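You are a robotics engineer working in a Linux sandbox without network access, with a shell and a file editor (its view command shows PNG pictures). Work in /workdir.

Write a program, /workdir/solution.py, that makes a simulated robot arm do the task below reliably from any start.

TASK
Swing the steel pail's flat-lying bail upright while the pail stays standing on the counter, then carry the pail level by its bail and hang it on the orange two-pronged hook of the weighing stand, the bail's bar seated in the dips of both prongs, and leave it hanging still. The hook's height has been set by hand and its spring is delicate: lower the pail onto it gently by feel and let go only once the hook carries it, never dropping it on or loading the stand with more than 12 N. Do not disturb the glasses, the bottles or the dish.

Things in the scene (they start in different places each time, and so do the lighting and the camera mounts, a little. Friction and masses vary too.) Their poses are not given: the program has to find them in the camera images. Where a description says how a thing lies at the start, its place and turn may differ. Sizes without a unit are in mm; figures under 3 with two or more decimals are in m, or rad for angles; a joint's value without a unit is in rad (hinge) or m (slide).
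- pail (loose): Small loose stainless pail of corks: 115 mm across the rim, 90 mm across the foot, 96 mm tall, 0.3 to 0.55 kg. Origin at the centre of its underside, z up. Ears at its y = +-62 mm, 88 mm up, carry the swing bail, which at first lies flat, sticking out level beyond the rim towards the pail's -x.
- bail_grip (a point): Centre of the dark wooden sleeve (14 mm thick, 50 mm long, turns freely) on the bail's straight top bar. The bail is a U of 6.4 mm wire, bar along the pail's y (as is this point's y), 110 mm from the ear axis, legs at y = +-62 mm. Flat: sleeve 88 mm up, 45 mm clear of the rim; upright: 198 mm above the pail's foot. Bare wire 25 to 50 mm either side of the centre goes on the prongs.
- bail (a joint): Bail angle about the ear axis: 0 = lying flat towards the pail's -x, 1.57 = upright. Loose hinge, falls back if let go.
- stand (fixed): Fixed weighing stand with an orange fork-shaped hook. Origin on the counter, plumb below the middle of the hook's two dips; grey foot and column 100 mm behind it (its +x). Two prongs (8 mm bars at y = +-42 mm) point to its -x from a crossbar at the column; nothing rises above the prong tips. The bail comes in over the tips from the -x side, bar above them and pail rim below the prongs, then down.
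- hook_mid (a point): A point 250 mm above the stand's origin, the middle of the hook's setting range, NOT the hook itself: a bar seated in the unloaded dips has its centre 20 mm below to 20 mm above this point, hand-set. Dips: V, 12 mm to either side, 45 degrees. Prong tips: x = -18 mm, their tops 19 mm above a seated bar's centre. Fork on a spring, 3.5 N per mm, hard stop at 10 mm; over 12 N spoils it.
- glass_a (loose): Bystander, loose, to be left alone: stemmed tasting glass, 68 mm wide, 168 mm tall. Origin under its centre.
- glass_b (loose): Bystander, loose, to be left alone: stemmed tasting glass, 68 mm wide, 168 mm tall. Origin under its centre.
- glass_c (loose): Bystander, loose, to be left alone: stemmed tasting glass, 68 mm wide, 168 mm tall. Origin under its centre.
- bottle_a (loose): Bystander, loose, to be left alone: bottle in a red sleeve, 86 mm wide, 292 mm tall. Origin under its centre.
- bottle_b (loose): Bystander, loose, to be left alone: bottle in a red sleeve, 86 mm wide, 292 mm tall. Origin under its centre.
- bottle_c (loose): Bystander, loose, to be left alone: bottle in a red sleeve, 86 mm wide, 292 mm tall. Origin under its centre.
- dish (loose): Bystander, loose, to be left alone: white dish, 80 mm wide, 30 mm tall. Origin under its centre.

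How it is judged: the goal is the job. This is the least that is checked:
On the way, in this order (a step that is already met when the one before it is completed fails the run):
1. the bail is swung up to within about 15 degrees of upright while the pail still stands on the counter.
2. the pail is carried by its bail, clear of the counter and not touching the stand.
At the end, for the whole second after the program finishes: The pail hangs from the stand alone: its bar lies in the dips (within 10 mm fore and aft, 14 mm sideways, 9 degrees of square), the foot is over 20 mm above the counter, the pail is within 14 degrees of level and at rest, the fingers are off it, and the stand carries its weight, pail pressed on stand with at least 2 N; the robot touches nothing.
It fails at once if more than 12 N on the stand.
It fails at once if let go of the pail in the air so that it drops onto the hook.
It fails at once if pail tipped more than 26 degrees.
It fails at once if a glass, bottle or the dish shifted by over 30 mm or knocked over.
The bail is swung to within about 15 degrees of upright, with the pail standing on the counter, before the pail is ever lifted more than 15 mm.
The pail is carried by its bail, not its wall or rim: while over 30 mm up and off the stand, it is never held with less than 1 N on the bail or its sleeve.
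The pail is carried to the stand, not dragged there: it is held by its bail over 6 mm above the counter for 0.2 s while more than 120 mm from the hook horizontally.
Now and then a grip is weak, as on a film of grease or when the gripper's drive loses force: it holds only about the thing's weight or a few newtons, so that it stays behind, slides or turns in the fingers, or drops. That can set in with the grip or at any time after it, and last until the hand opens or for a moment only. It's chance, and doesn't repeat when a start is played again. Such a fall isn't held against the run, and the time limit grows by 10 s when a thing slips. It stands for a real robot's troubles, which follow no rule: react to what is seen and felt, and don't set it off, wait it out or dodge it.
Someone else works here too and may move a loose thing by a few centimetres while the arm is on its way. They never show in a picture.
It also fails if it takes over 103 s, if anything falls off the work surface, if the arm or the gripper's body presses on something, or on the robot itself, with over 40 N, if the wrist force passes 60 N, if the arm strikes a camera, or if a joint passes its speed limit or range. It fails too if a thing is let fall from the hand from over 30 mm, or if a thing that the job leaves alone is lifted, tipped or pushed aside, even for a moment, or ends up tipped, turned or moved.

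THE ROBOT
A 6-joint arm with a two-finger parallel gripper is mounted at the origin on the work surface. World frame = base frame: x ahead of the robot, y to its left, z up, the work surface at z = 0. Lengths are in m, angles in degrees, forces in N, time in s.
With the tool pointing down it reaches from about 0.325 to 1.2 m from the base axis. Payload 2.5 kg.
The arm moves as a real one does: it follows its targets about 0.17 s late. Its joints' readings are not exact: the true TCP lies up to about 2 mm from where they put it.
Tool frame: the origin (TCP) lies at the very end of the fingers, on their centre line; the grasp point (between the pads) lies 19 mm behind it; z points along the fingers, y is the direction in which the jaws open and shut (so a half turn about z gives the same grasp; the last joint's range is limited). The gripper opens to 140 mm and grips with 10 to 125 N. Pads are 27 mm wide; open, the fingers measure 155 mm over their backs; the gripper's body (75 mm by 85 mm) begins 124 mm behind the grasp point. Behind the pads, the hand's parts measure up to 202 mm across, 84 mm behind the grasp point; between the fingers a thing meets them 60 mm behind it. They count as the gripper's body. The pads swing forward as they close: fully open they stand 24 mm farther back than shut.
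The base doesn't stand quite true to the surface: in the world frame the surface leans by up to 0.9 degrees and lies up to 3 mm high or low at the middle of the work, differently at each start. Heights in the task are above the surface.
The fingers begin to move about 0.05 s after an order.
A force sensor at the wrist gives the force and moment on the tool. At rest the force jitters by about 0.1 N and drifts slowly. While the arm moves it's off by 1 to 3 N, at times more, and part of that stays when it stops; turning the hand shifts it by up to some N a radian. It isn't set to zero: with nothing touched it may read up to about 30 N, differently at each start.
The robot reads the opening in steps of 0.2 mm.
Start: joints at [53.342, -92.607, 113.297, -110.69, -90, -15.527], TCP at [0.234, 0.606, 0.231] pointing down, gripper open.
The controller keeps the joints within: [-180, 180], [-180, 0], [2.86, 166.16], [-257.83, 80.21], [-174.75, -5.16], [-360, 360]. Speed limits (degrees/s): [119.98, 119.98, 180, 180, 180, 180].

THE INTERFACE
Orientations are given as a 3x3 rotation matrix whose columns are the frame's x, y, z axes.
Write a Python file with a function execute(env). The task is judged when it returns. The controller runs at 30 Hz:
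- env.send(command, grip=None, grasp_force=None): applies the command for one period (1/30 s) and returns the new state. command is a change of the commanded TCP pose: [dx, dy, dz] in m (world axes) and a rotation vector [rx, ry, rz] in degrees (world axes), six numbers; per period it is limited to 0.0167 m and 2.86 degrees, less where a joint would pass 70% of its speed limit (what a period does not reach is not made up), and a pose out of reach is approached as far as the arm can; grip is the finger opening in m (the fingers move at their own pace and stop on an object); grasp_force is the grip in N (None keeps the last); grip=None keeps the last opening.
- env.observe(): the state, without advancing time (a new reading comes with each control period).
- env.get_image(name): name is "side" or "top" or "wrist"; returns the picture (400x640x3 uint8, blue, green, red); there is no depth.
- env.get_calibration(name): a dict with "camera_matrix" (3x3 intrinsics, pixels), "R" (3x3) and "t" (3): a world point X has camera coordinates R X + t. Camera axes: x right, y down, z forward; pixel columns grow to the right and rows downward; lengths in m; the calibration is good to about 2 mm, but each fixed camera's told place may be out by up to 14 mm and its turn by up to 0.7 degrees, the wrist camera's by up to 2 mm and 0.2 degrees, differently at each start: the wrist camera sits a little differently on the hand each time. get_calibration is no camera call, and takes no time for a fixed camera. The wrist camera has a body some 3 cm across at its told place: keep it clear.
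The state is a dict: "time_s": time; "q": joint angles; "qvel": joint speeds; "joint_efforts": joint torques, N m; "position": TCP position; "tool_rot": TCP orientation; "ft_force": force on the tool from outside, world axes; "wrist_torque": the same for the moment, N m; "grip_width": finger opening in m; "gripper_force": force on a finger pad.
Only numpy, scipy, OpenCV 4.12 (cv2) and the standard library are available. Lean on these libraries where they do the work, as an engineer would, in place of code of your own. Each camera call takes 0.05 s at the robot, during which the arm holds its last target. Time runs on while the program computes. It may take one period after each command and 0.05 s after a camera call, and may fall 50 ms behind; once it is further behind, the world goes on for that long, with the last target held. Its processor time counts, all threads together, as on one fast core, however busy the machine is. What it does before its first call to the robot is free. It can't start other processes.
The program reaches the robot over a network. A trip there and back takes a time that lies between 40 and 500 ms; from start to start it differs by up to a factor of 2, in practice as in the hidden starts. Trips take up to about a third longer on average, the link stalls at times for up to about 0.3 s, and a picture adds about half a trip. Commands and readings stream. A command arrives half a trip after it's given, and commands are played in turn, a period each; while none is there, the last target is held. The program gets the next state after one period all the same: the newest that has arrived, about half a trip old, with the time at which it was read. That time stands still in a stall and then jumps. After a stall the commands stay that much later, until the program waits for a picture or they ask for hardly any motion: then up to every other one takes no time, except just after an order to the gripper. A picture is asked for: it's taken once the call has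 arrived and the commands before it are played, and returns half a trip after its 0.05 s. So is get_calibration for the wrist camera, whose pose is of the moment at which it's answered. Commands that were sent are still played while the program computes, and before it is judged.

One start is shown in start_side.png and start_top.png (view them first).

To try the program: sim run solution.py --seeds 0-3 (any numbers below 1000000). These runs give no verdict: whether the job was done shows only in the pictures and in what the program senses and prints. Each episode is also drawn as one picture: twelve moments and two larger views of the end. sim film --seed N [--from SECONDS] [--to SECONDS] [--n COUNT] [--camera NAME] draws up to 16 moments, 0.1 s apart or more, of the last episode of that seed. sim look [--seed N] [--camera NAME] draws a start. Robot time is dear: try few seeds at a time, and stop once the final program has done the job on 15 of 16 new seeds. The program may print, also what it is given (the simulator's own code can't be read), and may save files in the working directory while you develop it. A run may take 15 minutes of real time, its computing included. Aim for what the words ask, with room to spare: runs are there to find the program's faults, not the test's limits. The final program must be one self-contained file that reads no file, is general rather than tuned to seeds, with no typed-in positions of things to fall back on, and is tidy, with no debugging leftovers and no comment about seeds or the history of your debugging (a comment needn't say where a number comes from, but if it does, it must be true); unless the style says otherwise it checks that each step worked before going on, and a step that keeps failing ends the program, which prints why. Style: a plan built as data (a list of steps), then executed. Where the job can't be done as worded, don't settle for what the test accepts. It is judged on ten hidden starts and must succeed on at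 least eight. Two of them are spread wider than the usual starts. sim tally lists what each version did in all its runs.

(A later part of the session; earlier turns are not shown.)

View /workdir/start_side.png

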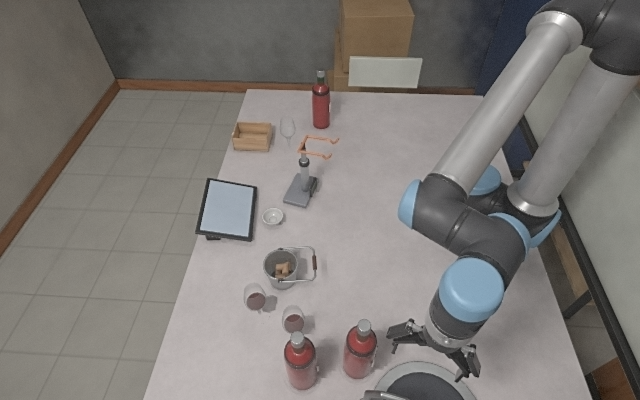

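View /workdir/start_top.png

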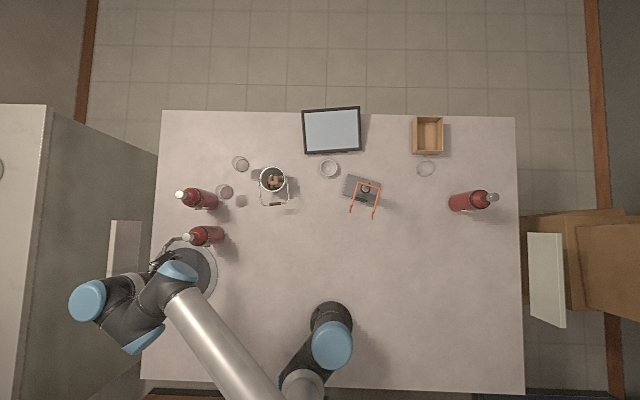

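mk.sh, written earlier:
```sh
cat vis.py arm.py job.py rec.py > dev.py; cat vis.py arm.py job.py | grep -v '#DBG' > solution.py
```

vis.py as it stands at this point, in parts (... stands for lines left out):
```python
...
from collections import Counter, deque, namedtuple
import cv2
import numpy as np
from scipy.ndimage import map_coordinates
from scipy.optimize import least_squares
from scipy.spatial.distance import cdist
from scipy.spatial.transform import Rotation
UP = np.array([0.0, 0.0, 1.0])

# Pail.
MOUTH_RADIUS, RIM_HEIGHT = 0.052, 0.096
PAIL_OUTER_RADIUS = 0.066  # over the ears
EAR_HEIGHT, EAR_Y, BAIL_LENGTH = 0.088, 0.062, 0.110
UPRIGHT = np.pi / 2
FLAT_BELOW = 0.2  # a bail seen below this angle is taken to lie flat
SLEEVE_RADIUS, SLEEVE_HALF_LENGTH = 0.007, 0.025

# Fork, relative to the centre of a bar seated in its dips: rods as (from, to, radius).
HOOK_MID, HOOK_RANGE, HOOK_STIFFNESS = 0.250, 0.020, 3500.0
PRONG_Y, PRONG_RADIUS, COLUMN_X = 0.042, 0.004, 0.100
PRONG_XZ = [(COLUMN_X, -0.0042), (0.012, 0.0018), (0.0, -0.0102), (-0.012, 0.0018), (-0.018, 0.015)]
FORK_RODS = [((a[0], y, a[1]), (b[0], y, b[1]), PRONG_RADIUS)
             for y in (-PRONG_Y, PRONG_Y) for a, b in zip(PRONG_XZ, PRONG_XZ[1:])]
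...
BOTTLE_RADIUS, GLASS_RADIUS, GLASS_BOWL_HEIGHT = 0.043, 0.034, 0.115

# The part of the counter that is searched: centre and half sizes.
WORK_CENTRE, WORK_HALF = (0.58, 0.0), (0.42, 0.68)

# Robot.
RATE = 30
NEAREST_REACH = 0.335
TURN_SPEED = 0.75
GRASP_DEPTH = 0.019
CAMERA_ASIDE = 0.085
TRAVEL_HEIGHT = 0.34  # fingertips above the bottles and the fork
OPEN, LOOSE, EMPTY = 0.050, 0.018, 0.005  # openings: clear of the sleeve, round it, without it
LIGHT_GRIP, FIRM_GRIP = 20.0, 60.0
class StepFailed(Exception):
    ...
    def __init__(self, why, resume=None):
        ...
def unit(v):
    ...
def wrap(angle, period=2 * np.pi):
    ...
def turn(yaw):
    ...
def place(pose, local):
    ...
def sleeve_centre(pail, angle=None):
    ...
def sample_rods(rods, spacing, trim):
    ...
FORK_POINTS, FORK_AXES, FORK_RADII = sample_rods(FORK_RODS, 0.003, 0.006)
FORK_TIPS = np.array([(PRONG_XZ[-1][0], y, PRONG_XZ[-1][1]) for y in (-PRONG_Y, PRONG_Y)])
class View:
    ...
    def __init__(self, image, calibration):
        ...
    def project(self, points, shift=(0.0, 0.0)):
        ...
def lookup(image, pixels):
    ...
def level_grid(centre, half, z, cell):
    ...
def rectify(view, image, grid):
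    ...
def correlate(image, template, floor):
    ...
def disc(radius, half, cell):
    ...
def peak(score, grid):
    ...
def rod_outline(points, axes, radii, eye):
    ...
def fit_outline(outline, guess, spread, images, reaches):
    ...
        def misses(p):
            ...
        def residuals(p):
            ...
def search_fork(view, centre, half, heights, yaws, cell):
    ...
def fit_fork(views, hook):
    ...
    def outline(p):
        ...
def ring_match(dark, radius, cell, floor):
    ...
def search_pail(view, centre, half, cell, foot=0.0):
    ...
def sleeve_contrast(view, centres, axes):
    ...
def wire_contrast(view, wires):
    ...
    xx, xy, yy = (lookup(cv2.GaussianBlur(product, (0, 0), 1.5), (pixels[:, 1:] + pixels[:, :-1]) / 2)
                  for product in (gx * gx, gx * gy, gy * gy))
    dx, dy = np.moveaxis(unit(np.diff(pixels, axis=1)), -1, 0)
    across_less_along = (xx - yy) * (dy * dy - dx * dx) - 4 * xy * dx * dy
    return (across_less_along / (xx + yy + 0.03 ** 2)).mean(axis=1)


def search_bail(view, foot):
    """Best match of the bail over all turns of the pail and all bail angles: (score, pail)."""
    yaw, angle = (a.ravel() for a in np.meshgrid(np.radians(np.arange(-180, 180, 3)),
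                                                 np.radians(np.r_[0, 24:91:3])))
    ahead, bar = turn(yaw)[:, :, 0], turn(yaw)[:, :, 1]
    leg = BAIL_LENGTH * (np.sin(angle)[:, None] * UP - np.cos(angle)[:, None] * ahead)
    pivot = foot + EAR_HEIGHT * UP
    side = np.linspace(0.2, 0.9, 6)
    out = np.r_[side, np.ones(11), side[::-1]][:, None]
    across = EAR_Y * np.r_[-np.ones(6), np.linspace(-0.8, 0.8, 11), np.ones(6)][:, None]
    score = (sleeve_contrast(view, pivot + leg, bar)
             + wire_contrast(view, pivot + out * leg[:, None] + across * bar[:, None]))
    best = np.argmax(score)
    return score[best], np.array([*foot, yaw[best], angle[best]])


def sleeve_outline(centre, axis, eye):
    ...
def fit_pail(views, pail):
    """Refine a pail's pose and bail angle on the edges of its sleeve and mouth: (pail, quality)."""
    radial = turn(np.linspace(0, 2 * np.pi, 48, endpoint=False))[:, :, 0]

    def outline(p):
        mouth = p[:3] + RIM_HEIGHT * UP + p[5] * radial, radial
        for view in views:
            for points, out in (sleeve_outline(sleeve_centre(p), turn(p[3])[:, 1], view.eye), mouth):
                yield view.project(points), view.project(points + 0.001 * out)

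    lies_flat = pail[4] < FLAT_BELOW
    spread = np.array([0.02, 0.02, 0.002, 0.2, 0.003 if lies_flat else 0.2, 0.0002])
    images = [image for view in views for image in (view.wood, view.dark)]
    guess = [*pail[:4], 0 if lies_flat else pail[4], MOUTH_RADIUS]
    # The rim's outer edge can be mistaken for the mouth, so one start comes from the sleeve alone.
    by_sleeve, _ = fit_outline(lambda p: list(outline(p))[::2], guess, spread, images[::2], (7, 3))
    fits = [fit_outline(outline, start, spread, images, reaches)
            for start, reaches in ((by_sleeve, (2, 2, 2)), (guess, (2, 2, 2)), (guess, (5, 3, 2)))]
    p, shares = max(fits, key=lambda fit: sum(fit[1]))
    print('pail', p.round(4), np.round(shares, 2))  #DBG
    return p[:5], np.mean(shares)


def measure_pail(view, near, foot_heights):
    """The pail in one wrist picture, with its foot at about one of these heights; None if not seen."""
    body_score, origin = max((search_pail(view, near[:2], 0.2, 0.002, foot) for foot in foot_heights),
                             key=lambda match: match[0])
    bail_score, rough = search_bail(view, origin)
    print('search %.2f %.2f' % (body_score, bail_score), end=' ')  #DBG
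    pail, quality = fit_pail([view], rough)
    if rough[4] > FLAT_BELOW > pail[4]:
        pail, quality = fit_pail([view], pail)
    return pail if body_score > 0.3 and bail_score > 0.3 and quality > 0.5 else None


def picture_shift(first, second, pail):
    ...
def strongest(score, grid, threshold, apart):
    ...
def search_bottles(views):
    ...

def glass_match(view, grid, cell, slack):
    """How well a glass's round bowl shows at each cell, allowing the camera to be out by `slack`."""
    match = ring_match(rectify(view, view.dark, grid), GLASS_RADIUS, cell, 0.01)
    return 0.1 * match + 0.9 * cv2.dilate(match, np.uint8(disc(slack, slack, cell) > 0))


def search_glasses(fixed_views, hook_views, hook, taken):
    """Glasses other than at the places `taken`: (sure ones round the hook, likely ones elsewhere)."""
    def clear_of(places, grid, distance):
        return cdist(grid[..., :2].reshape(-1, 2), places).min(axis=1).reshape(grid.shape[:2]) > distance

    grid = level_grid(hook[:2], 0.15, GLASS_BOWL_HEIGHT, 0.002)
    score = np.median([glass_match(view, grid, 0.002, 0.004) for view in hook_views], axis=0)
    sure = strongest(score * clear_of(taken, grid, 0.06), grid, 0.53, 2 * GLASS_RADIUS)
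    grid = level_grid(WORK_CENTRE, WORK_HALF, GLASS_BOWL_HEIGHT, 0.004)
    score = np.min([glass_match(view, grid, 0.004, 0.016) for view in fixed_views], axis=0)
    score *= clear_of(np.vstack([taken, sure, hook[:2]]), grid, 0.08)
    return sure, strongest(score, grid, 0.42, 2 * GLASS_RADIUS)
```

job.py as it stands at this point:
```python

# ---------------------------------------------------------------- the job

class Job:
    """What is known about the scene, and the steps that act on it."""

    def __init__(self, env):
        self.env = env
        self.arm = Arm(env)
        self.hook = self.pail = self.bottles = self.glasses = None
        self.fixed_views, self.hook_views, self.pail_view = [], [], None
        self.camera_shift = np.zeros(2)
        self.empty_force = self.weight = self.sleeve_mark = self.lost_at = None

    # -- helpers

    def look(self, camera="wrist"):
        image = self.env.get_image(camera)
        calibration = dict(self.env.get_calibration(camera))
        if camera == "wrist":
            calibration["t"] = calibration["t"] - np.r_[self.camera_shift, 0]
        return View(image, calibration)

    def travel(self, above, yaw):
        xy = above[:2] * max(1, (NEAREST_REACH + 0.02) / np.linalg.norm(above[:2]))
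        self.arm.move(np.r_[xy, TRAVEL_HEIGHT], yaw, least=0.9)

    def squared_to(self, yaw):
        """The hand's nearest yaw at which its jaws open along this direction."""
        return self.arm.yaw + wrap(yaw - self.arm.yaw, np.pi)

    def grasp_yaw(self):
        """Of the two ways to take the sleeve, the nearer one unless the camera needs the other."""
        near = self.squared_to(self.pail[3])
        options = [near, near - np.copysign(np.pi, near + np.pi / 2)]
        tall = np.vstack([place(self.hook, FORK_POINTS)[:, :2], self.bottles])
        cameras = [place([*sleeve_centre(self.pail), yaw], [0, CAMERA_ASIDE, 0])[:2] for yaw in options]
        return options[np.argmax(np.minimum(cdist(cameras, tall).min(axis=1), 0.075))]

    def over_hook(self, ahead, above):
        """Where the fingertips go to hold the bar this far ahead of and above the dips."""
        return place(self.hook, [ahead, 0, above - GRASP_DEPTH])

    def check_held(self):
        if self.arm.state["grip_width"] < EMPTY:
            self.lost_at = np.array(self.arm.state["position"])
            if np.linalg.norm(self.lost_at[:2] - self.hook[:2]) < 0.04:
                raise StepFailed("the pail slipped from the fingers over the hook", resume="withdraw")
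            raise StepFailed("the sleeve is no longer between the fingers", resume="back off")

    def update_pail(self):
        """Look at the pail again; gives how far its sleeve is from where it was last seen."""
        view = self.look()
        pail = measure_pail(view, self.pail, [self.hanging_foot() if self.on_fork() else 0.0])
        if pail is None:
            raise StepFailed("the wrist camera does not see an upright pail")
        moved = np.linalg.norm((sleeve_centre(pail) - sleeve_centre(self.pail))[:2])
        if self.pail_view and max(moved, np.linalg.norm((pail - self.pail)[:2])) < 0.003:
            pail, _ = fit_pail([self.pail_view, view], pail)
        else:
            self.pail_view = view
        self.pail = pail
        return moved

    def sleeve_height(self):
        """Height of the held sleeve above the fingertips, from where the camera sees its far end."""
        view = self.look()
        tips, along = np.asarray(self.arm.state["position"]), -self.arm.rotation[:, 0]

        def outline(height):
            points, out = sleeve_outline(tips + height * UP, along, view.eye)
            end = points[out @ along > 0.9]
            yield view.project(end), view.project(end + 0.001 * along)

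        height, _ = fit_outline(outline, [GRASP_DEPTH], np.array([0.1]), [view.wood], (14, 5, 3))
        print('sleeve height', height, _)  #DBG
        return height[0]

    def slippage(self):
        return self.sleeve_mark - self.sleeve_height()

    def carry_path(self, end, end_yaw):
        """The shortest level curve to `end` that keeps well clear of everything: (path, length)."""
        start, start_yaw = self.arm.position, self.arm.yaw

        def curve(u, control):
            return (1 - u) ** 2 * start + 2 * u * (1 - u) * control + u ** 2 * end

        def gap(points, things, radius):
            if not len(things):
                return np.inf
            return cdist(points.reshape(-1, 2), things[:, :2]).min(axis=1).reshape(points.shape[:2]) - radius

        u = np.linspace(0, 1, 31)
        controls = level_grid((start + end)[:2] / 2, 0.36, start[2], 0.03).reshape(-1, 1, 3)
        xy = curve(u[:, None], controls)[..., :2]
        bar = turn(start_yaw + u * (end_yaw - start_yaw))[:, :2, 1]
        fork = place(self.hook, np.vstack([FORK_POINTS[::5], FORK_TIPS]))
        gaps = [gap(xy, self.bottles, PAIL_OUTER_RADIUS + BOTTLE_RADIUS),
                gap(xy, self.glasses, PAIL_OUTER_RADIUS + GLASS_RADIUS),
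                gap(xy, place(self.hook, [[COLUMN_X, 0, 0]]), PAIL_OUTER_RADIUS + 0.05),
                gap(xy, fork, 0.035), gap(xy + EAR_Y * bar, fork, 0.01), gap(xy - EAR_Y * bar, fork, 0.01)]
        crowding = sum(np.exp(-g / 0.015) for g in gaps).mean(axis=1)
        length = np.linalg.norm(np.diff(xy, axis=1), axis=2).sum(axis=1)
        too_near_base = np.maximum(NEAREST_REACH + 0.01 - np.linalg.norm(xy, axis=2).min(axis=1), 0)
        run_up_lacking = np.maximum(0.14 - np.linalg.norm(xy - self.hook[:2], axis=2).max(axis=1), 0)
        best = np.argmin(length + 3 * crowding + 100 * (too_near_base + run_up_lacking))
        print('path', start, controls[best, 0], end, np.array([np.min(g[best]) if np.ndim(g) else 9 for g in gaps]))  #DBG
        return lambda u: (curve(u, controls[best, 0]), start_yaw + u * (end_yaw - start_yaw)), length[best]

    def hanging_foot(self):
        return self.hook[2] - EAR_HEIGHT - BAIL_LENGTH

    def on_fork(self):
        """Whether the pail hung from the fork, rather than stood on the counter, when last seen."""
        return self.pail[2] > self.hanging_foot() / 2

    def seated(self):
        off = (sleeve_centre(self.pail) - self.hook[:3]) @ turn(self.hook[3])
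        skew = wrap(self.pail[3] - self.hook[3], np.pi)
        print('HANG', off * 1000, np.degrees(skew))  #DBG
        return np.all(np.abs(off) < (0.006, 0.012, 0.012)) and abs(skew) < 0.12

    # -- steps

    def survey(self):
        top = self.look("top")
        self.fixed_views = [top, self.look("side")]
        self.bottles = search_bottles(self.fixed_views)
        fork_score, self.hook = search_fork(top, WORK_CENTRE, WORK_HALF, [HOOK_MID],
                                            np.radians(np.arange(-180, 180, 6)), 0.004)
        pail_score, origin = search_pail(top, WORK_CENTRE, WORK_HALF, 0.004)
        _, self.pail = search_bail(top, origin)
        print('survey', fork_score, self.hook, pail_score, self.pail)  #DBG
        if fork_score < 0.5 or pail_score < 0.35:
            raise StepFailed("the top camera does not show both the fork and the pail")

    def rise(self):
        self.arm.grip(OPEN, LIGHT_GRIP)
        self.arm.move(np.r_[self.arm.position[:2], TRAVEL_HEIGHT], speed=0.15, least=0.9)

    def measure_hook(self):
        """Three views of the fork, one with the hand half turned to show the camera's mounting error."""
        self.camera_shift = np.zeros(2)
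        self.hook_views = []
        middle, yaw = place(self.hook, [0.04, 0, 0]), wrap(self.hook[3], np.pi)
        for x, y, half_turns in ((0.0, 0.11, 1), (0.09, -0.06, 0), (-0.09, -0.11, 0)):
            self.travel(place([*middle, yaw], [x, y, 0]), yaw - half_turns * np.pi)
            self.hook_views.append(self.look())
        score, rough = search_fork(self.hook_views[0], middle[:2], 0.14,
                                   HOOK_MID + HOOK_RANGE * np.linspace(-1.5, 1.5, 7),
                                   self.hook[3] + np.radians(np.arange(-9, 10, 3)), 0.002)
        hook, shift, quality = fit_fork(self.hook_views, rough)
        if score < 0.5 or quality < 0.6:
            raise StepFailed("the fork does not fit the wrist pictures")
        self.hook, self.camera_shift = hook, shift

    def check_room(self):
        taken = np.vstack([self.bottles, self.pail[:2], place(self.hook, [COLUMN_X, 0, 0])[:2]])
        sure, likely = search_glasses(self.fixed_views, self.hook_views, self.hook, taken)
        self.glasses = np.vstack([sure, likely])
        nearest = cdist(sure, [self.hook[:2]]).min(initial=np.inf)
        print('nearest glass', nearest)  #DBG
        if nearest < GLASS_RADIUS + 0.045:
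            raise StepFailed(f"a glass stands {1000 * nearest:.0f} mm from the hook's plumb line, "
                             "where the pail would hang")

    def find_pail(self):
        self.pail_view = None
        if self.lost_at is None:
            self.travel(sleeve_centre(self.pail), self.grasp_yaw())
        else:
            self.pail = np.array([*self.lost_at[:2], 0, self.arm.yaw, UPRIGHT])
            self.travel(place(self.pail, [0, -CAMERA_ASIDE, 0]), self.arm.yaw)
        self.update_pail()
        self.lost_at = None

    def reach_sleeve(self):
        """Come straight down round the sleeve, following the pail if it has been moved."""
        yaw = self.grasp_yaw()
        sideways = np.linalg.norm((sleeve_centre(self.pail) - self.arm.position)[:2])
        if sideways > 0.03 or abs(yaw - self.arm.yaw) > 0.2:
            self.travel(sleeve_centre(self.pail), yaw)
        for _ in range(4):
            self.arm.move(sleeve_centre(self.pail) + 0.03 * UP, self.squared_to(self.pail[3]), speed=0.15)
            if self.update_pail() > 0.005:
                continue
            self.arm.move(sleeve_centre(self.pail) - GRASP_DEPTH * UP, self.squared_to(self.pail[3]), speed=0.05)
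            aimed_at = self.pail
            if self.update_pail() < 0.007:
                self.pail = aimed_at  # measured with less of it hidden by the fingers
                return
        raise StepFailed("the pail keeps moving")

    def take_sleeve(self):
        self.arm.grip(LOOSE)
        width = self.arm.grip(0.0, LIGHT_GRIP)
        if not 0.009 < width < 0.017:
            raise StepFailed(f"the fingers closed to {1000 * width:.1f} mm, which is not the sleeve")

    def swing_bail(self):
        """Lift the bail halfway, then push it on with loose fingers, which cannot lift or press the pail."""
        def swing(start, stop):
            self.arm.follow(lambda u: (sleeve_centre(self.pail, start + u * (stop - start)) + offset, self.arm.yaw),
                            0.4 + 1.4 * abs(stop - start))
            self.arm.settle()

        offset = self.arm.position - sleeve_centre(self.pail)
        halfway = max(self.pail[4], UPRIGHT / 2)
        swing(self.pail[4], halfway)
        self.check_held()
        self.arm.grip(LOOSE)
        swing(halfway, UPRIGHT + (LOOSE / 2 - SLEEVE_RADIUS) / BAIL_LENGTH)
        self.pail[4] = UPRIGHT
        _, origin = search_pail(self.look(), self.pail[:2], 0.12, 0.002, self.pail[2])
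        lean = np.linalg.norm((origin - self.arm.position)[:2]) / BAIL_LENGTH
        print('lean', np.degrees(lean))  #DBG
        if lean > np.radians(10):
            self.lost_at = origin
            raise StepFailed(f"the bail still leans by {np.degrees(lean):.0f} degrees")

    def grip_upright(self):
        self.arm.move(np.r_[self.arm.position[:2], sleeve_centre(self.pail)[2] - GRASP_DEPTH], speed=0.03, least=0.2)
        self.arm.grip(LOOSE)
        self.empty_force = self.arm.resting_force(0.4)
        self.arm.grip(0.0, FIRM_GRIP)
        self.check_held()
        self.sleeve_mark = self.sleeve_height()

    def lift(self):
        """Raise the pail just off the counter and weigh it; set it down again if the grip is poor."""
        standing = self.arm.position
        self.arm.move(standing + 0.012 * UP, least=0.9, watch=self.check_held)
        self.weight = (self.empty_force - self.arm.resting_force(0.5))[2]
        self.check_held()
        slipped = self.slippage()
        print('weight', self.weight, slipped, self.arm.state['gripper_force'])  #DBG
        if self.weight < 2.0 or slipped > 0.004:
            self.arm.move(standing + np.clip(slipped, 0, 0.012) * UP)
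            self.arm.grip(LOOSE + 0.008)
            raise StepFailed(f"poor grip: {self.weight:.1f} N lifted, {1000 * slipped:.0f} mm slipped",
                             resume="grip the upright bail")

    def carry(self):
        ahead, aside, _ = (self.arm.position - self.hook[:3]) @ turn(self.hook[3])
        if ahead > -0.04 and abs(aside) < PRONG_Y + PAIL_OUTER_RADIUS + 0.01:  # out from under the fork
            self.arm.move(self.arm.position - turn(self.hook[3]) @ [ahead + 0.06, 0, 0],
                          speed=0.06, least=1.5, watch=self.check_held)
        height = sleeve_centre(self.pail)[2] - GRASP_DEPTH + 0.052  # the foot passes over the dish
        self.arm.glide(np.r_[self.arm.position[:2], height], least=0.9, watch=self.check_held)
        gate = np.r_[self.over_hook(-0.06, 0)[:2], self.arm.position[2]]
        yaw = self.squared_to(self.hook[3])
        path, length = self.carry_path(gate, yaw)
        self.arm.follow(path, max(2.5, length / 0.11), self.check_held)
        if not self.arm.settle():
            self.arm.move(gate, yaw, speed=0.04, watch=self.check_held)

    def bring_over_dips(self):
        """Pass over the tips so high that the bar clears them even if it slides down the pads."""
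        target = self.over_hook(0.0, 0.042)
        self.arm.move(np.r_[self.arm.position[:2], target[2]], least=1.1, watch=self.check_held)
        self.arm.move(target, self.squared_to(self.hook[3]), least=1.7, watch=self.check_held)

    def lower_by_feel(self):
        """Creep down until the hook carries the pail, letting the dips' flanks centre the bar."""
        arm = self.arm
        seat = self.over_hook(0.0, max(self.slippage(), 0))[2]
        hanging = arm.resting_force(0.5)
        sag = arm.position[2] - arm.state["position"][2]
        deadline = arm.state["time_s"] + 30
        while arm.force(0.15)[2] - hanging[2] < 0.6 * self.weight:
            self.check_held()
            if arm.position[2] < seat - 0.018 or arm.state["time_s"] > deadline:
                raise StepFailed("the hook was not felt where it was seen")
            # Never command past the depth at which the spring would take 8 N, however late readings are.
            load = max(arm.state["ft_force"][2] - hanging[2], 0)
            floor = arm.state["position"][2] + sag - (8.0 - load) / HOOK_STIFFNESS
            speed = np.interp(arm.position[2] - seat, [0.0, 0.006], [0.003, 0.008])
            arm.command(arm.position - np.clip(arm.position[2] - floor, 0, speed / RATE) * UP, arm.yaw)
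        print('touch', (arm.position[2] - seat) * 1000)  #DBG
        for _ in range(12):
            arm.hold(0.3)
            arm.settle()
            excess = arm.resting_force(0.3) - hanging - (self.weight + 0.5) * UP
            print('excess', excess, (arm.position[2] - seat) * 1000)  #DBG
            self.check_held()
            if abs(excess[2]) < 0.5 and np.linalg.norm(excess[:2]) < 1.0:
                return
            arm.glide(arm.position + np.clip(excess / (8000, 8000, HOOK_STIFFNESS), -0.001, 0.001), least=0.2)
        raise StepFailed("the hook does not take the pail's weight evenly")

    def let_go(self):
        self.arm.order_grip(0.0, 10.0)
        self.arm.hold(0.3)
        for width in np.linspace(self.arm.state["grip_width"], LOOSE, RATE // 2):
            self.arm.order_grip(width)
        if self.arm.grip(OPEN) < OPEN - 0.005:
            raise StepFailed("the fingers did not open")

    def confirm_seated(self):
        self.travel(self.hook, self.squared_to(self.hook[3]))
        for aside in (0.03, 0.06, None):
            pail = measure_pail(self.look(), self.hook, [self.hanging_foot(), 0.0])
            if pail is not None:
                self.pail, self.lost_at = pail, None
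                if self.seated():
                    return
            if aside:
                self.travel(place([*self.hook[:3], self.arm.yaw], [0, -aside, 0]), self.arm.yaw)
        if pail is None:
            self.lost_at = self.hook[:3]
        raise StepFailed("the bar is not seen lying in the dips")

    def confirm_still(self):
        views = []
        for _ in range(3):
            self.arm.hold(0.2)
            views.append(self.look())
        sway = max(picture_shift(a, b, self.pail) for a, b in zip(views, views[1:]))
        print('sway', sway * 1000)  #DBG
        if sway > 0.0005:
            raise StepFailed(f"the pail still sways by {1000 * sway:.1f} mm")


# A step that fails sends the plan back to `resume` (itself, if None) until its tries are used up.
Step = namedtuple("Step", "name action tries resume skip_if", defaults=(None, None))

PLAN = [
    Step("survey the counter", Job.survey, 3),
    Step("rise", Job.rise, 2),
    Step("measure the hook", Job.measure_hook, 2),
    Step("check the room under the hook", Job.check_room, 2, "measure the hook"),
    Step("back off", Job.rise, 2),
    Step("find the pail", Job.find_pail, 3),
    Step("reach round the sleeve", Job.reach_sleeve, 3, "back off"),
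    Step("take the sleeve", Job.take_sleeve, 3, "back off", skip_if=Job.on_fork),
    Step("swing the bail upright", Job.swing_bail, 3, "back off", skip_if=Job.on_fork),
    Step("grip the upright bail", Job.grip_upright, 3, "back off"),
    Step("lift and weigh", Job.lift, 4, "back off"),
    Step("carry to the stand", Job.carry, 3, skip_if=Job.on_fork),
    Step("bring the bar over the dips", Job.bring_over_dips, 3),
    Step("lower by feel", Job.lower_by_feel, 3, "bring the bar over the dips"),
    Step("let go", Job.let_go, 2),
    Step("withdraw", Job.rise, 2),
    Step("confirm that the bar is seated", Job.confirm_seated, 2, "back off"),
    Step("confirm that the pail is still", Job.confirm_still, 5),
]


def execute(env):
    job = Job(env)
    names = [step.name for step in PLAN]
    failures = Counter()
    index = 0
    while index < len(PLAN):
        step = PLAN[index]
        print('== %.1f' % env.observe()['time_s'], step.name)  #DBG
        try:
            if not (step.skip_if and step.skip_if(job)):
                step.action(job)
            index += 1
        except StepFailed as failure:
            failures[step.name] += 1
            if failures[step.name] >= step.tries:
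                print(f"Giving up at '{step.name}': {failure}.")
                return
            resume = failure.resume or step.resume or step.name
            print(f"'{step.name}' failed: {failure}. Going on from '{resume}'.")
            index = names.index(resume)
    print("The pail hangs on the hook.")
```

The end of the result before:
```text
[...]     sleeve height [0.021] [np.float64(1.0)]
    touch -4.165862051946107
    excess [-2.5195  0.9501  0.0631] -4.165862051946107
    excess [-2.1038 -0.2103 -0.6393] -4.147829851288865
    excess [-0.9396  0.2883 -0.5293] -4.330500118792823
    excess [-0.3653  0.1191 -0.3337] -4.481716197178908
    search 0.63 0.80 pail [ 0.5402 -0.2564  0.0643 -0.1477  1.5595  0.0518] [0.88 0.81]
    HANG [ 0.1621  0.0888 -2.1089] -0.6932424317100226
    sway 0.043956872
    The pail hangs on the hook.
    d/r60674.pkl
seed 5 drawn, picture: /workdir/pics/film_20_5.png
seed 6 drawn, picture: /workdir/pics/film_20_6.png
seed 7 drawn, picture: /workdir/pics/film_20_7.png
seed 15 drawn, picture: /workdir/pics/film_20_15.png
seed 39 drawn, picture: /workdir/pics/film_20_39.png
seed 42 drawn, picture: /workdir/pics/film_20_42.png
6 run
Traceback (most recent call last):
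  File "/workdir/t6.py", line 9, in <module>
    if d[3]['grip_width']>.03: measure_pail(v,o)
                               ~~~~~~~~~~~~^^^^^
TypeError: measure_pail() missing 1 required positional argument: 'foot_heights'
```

```bash
cd /workdir; python3 -c "
from vis import *
import pickle
D,L=pickle.load(open('d/r89178.pkl','rb'));I=[D[i][1] for i in (2,3,4,-6,-5,-1)]
g=level_grid([.611,.291],.15,.115,.002)
for d in D[2:5]+D[-1:]:
  m=glass_match(View(*d[1:3]),g,.002,.004);strongest(m,g,.35,.06)
D,L=pickle.load(open('d/r8469.pkl','rb'));I+=[cv2.resize(D[i][1][70:270,170:490],None,fx=2,fy=2) for i in (-6,-5,-4)]
cv2.imwrite('m.png',np.vstack([np.hstack(I[k:k+3]) for k in (0,3,6)]))
for f in (98555,45050):
  D,L=pickle.load(open(f'd/r{f}.pkl','rb'))
  for s in (min(L,key=lambda s:np.hypot(*s['position'][:2])),max(L,key=lambda s:s['q'][2])):print(np.hypot(*s['position'][:2]),s['position'],s['q'])
"
```

View /workdir/m.png

```text
  peak 0.56 [0.617 0.401]  peak 0.50 [0.681 0.289]
  peak 0.52 [0.699 0.279]  peak 0.51 [0.623 0.385]
  peak 0.63 [0.747 0.153]  peak 0.60 [0.667 0.291]  peak 0.48 [0.625 0.393]
  peak 0.52 [0.689 0.341]  peak 0.48 [0.633 0.271]  peak 0.46 [0.613 0.391]  peak 0.43 [0.573 0.277]  peak 0.43 [0.721 0.253]  peak 0.41 [0.523 0.175]  peak 0.38 [0.553 0.393]  peak 0.36 [0.567 0.217]
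0.3502986641257174 [0.35001114 0.01419001 0.2321688 ] [ -27.46049972 -128.64491872  135.39575113  -96.71968049  -90.00090722
 -126.86084379]
0.35030141912455987 [0.35021789 0.0076496  0.23213201] [ -28.53040913 -128.63972823  135.39668785  -96.72063025  -90.00103049
 -127.97708147]
0.35959068654711457 [0.35849919 0.02799628 0.22794715] [ -24.4707384  -127.15272896  135.31995977  -98.12065539  -90.00285698
 -121.66148341]
0.43205336422974383 [0.43129772 0.02554191 0.0659999 ] [ -20.35954797 -107.43970195  143.91042196 -126.47212607  -90.00013711
 -141.42189259]
```

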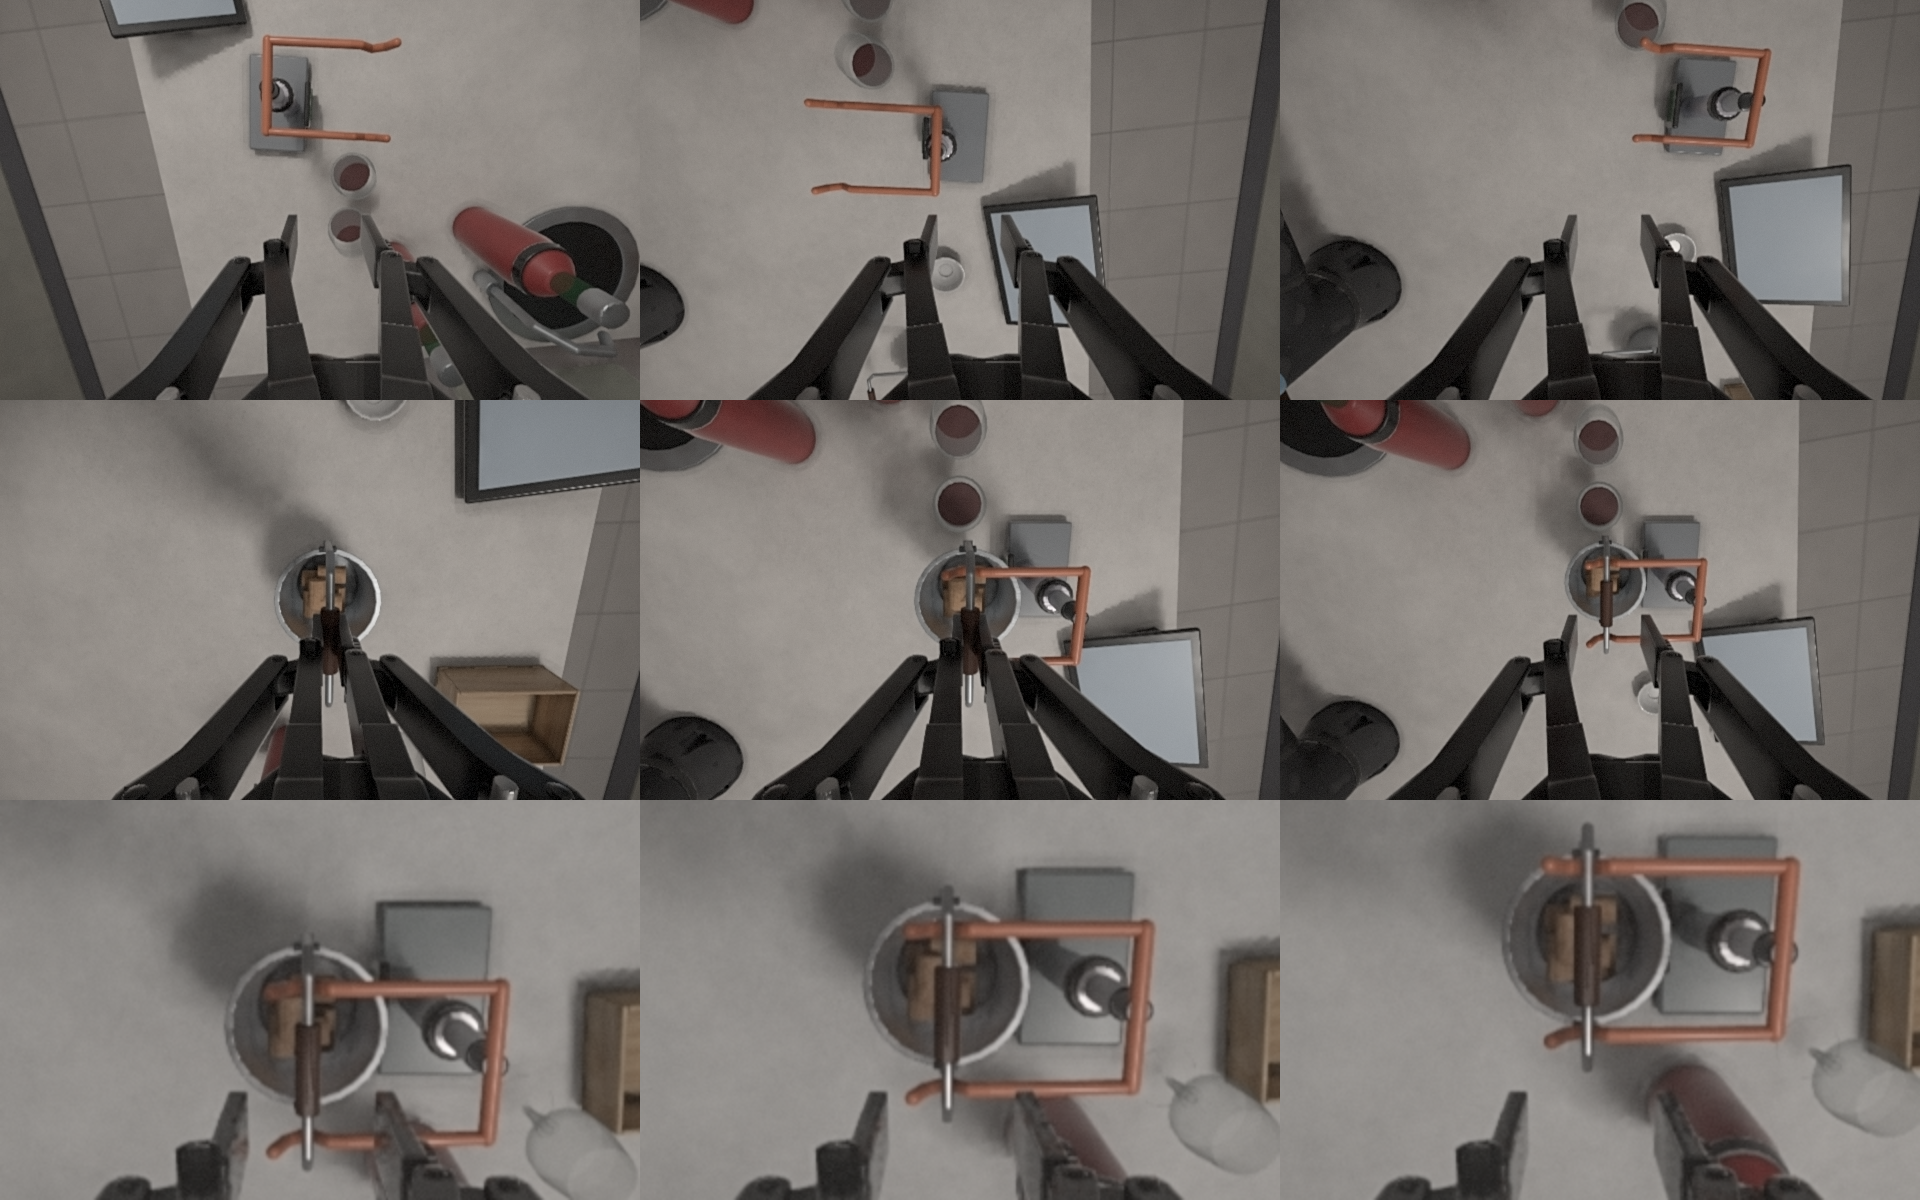

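```bash
cd /workdir; python3 - <<'E'
s=open('vis.py').read()
s=s.replace('''def search_bail(view, foot):
    """Best match of the bail over all turns of the pail and all bail angles: (score, pail)."""
    yaw, angle = (a.ravel() for a in np.meshgrid(np.radians(np.arange(-180, 180, 3)),
                                                 np.radians(np.r_[0, 24:91:3])))
''','''def search_bail(view, foot, yaws=np.radians(np.r_[-180:180:3]), angles=np.radians(np.r_[0, 24:91:3])):
    """Best match of the bail over turns of the pail and bail angles: (score, pail)."""
    yaw, angle = (a.ravel() for a in np.meshgrid(yaws, angles))
''')
s=s.replace('''    lies_flat = pail[4] < FLAT_BELOW
    spread = np.array([0.02, 0.02, 0.002, 0.2, 0.003 if lies_flat else 0.2, 0.0002])
''','''    lies_flat, raised = pail[4] < FLAT_BELOW, pail[4] > RAISED_ABOVE
    spread = np.array([0.02, 0.02, 0.002, 0.01 if raised else 0.2, 0.003 if lies_flat else 0.2, 0.0002])
''')
s=s.replace('''    if rough[4] > FLAT_BELOW > pail[4]:
''','''    if rough[4] > RAISED_ABOVE:
        close_by = np.radians(np.linspace(-6, 6, 25))
        bail_score, pail = search_bail(view, pail[:3], rough[3] + close_by, rough[4] + close_by)
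    elif rough[4] > FLAT_BELOW > pail[4]:
''')
s=s.replace("is taken to lie flat\n","is taken to lie flat\nRAISED_ABOVE = 1.0  # above this the sleeve is seen against the dark mouth, and the wire tells more\n")
a=s.index('def search_glasses(')
s=s[:a]+'''def search_glasses(fixed_views, hook_views, hook, taken):
    """Glasses other than at the places `taken`: (the sure ones round the hook, all likely ones)."""
    def clear_of(places, grid, distance):
        return cdist(grid[..., :2].reshape(-1, 2), places).min(axis=1).reshape(grid.shape[:2]) > distance

    grid = level_grid(hook[:2], 0.15, GLASS_BOWL_HEIGHT, 0.002)
    score = np.median([glass_match(view, grid, 0.002, 0.004) for view in hook_views], axis=0)
    score *= clear_of(taken, grid, 0.06)
    sure, near = (strongest(score, grid, threshold, 2 * GLASS_RADIUS) for threshold in (0.53, 0.42))
    grid = level_grid(WORK_CENTRE, WORK_HALF, GLASS_BOWL_HEIGHT, 0.004)
    score = np.min([glass_match(view, grid, 0.004, 0.016) for view in fixed_views], axis=0)
    score *= clear_of(np.vstack([taken, near]), grid, 0.07) & clear_of([hook[:2]], grid, 0.125)
    return sure, np.vstack([near, strongest(score, grid, 0.42, 2 * GLASS_RADIUS)])

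'''
s=s.replace("NEAREST_REACH = 0.335","NEAREST_REACH = 0.325")
open('vis.py','w').write(s)
s=open('job.py').read()
s=s.replace('''        sure, likely = search_glasses(self.fixed_views, self.hook_views, self.hook, taken)
        self.glasses = np.vstack([sure, likely])
''','''        sure, self.glasses = search_glasses(self.fixed_views, self.hook_views, self.hook, taken)
''')
s=s.replace('''                             "where the pail would hang")
''','''                             "where the pail would hang")
        offsets = (self.glasses - self.hook[:2]) @ turn(self.hook[3])[:2, :2]
        beside = offsets[(np.abs(offsets[:, 0] + 0.03) < 0.06) & (np.abs(offsets[:, 1]) < 0.11)]
        self.hang_aside = -0.004 * np.sign(np.sign(beside[:, 1]).sum())  # uses some of the bar's play
''').replace("        self.camera_shift = np.zeros(2)\n        self.empty","        self.camera_shift = np.zeros(2)\n        self.hang_aside = 0.0\n        self.empty").replace("[ahead, 0, above - GRASP_DEPTH]","[ahead, self.hang_aside, above - GRASP_DEPTH]")
s=s.replace("crowding = sum(np.exp(-g / 0.015) for g in gaps)","crowding = sum(np.exp(-g / 0.015) + np.exp(-g / 0.003) for g in gaps)").replace("100 * (too_near_base + run_up_lacking)","10 * too_near_base + 100 * run_up_lacking")
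s=s.replace("height = sleeve_centre(self.pail)[2] - GRASP_DEPTH + 0.052  #","height = 0.055 + EAR_HEIGHT + BAIL_LENGTH - GRASP_DEPTH  #")
s=s.replace('''        self.travel(self.hook, self.squared_to(self.hook[3]))
        for aside in (0.03, 0.06, None):
''','''        yaw = self.squared_to(self.hook[3])
        for aside in (0.0, 0.03, 0.06):
            self.travel(place([*self.hook[:3], yaw], [0, -aside, 0]), yaw)
''').replace('''            if aside:
                self.travel(place([*self.hook[:3], self.arm.yaw], [0, -aside, 0]), self.arm.yaw)
''','')
open('job.py','w').write(s)
E
sh mk.sh
python3 -c "
from dev import *
import pickle
np.set_printoptions(precision=4,suppress=True)
for f,h,ii in ((8469,[ 0.5098,-0.3365,0.2636,-0.0907],(-6,-5,-4)),(16056,[0.5319,0.0792,0.2666,0.2147],(-1,-2,-3,-4,-5)),(98555,[0.418,-0.0706,0.2505,0.1752],(-1,-2))):
  D,L=pickle.load(open(f'd/r{f}.pkl','rb'));h=np.array(h)
  for i in ii:
    p=measure_pail(View(*D[i][1:3]),h,[h[2]-.198,0]);print((sleeve_centre(p)-h[:3])@turn(h[3])*1e3,np.degrees(wrap(p[3]-h[3],np.pi)))
"
cat > sm.sh <<'E'
grep -E "^seed .*: |peaks|fail|Giving|HANG|hangs|pkl|Trace|Error|touch|path|weight" $1 | sed 's/(forces smoothed.*limit)//'
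E
sim run dev.py --seeds 8,9,11,12,19,23,25,33 > o.txt; sh sm.sh o.txt
```

```text
search 0.62 0.65 pail [ 0.5081 -0.3364  0.063  -0.1045  1.5617  0.0518] [0.82 0.92]
[-5.5216 -0.077  -2.6274] -0.30327279816343455
search 0.62 0.69 pail [ 0.5079 -0.3367  0.0633 -0.0719  1.5628  0.0518] [0.8 0.9]
[-4.7917 -0.2451 -2.2968] -2.3032727981634373
search 0.61 0.72 pail [ 0.5076 -0.3372  0.0628 -0.1032  1.5628  0.0519] [0.95 0.79]
[-6.0177 -0.8432 -2.8507] -0.30327279816343455
search 0.62 0.69 pail [ 0.5319  0.077   0.0722 -2.8988  1.5573  0.0522] [0.8  0.69]
[ 3.3749 -2.0963  3.4853] 1.1985961385412187
search 0.62 0.69 pail [ 0.5321  0.0789  0.0675 -2.9025  1.5622  0.0519] [0.9  0.77]
[ 2.0458 -0.3256 -1.0714] 1.1985961385412187
search 0.62 0.70 pail [ 0.5322  0.0788  0.0678 -2.8924  1.558   0.052 ] [0.9  0.79]
[ 3.0807 -0.4233 -0.8585] 0.6985961385412244
search 0.62 0.70 pail [ 0.5317  0.0768  0.0723 -2.8958  1.5539  0.0522] [0.85 0.73]
[ 3.1894 -2.1893  3.619 ] 1.1985961385412187
search 0.62 0.71 pail [ 0.5322  0.0788  0.0681 -2.8937  1.5597  0.0519] [0.9  0.81]
[ 3.1048 -0.4108 -0.5444] 1.1985961385412187
search 0.61 0.72 pail [ 0.4178 -0.0706  0.05    0.1582  1.5621  0.0519] [0.7  0.83]
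[-1.1676  0.0259 -2.5529] -2.0382205706920256
search 0.61 0.73 pail [ 0.4178 -0.0705  0.0502 -2.9831  1.5788  0.0519] [0.72 0.83]
[-2.0613  0.1765 -2.3218] -2.0382205706920002
seed 8: ran (58.7 s, 2.16 s of it while the program computed)
  peaks : {'wrist_N': 4.21, 'joint_speed': 0.47}; upsets: ['pail was moved 16 mm at 19.0 s']
    weight 3.7567847871599267 2.5765291065588808e-05 58.39376047253609
    path [0.6064 0.3246 0.234 ] [ 0.2433 -0.1002  0.234 ] [ 0.4202 -0.225   0.234 ] [0.1036 0.0394 0.044  0.0244 0.0365 0.0365]
    touch -4.800694893115242
    HANG [ 2.6711  0.1913 -3.686 ] 1.3176192353913705
    The pail hangs on the hook.
    d/r87121.pkl
seed 9: ran (57.64 s, 2.13 s of it while the program computed)
  peaks : {'wrist_N': 4.67, 'joint_speed': 0.48}; upsets: ['pail was moved 22 mm at 17.8 s']
    weight 4.120207457073491 0.00024267034369870877 58.48181113600731
    path [ 0.5084 -0.1298  0.234 ] [ 0.3206 -0.0233  0.234 ] [0.4328 0.2632 0.234 ] [0.2229 0.1089 0.044  0.0244 0.0365 0.0365]
    touch -3.9884215788678343
    HANG [ 3.2936  1.9997 -2.0886] -0.46257199736722737
    The pail hangs on the hook.
    d/r59312.pkl
seed 11: ran (56.28 s, 2.01 s of it while the program computed)
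  peaks : {'wrist_N': 4.53, 'joint_speed': 0.61}
    weight 3.8874998979670385 0.0001731451728410327 58.37651990354061
    path [0.4538 0.2885 0.234 ] [0.3071 0.2471 0.234 ] [ 0.3403 -0.2143  0.234 ] [0.179  0.1082 0.044  0.0172 0.0365 0.0365]
    touch -5.552635771114006
    HANG [ 1.4549 -0.451  -4.5245] 1.5274822943526125
    The pail hangs on the hook.
    d/r43558.pkl
seed 12: ran (60.13 s, 1.97 s of it while the program computed)
  peaks : {'wrist_N': 4.0, 'joint_speed': 0.46}
    weight 3.6323338968186216 0.00018284211830426472 58.51295717060566
    path [0.5132 0.2374 0.234 ] [ 0.2364 -0.2501  0.234 ] [ 0.4396 -0.3176  0.234 ] [ 0.1441 -0.0012  0.044   0.0244  0.0365  0.0365]
    touch -4.589368450985953
    HANG [-1.352  -1.7625 -4.7904] -0.3572085100320503
    The pail hangs on the hook.
    d/r87604.pkl
seed 19: ran (54.51 s, 1.93 s of it while the program computed)
  peaks : {'wrist_N': 5.66, 'joint_speed': 0.48}
    weight 5.144060940586396 0.00018332489778144154 58.369406908750534
    path [ 0.6135 -0.085   0.234 ] [ 0.2057 -0.0425  0.234 ] [0.3979 0.3    0.234 ] [0.152  0.0152 0.044  0.0231 0.0365 0.0365]
    touch -5.527929599761672
    HANG [-2.6592  0.4373 -3.8342] 0.20330407530970668
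    The pail hangs on the hook.
    d/r96658.pkl
seed 23: ran (63.56 s, 2.14 s of it while the program computed)
  peaks : {'wrist_N': 4.51, 'joint_speed': 0.47}; upsets: ['pail was moved 27 mm at 19.5 s']
    weight 4.148029725009295 0.00010746735652416087 58.480602353811264
    path [0.5969 0.2793 0.234 ] [0.3567 0.1392 0.234 ] [ 0.5365 -0.2409  0.234 ] [ 0.1596 -0.0001  0.044   0.0244  0.0365  0.0365]
    touch -4.01753543220279
    HANG [-3.4197 -0.9839 -4.4051] 1.098565191987932
    The pail hangs on the hook.
    d/r52903.pkl
seed 25: ran (55.88 s, 1.81 s of it while the program computed)
  peaks : {'wrist_N': 5.32, 'joint_speed': 0.49}
    weight 4.857446925478884 1.2444706250811649e-05 58.382899314165115
    path [0.5397 0.0515 0.234 ] [ 0.1663 -0.1308  0.234 ] [ 0.3329 -0.1932  0.234 ] [0.3287 0.0095 0.044  0.0244 0.0365 0.02  ]
    touch -2.947612202634703
    HANG [-2.2332 -0.4088 -4.3574] -0.06401919205959836
    The pail hangs on the hook.
    d/r75485.pkl
seed 33: ran (56.32 s, 2.12 s of it while the program computed)
  peaks : {'wrist_N': 4.23, 'joint_speed': 0.48}; upsets: ['pail was moved 18 mm at 17.0 s']
    weight 3.603573730299474 -0.00010188043819716816 58.40071074664593
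    path [ 0.6529 -0.1299  0.234 ] [0.3565 0.1541 0.234 ] [0.5401 0.2582 0.234 ] [0.197  0.0912 0.044  0.0244 0.0365 0.0365]
    touch -5.212892160450789
    HANG [ 3.2773  1.2448 -3.7785] -0.4871178362835672
    The pail hangs on the hook.
    d/r45143.pkl
seed 8 drawn, picture: /workdir/pics/film_28_8.png
seed 9 drawn, picture: /workdir/pics/film_28_9.png
seed 11 drawn, picture: /workdir/pics/film_28_11.png
seed 12 drawn, picture: /workdir/pics/film_28_12.png
seed 19 drawn, picture: /workdir/pics/film_28_19.png
seed 23 drawn, picture: /workdir/pics/film_28_23.png
seed 25 drawn, picture: /workdir/pics/film_28_25.png
seed 33 drawn, picture: /workdir/pics/film_28_33.png
```

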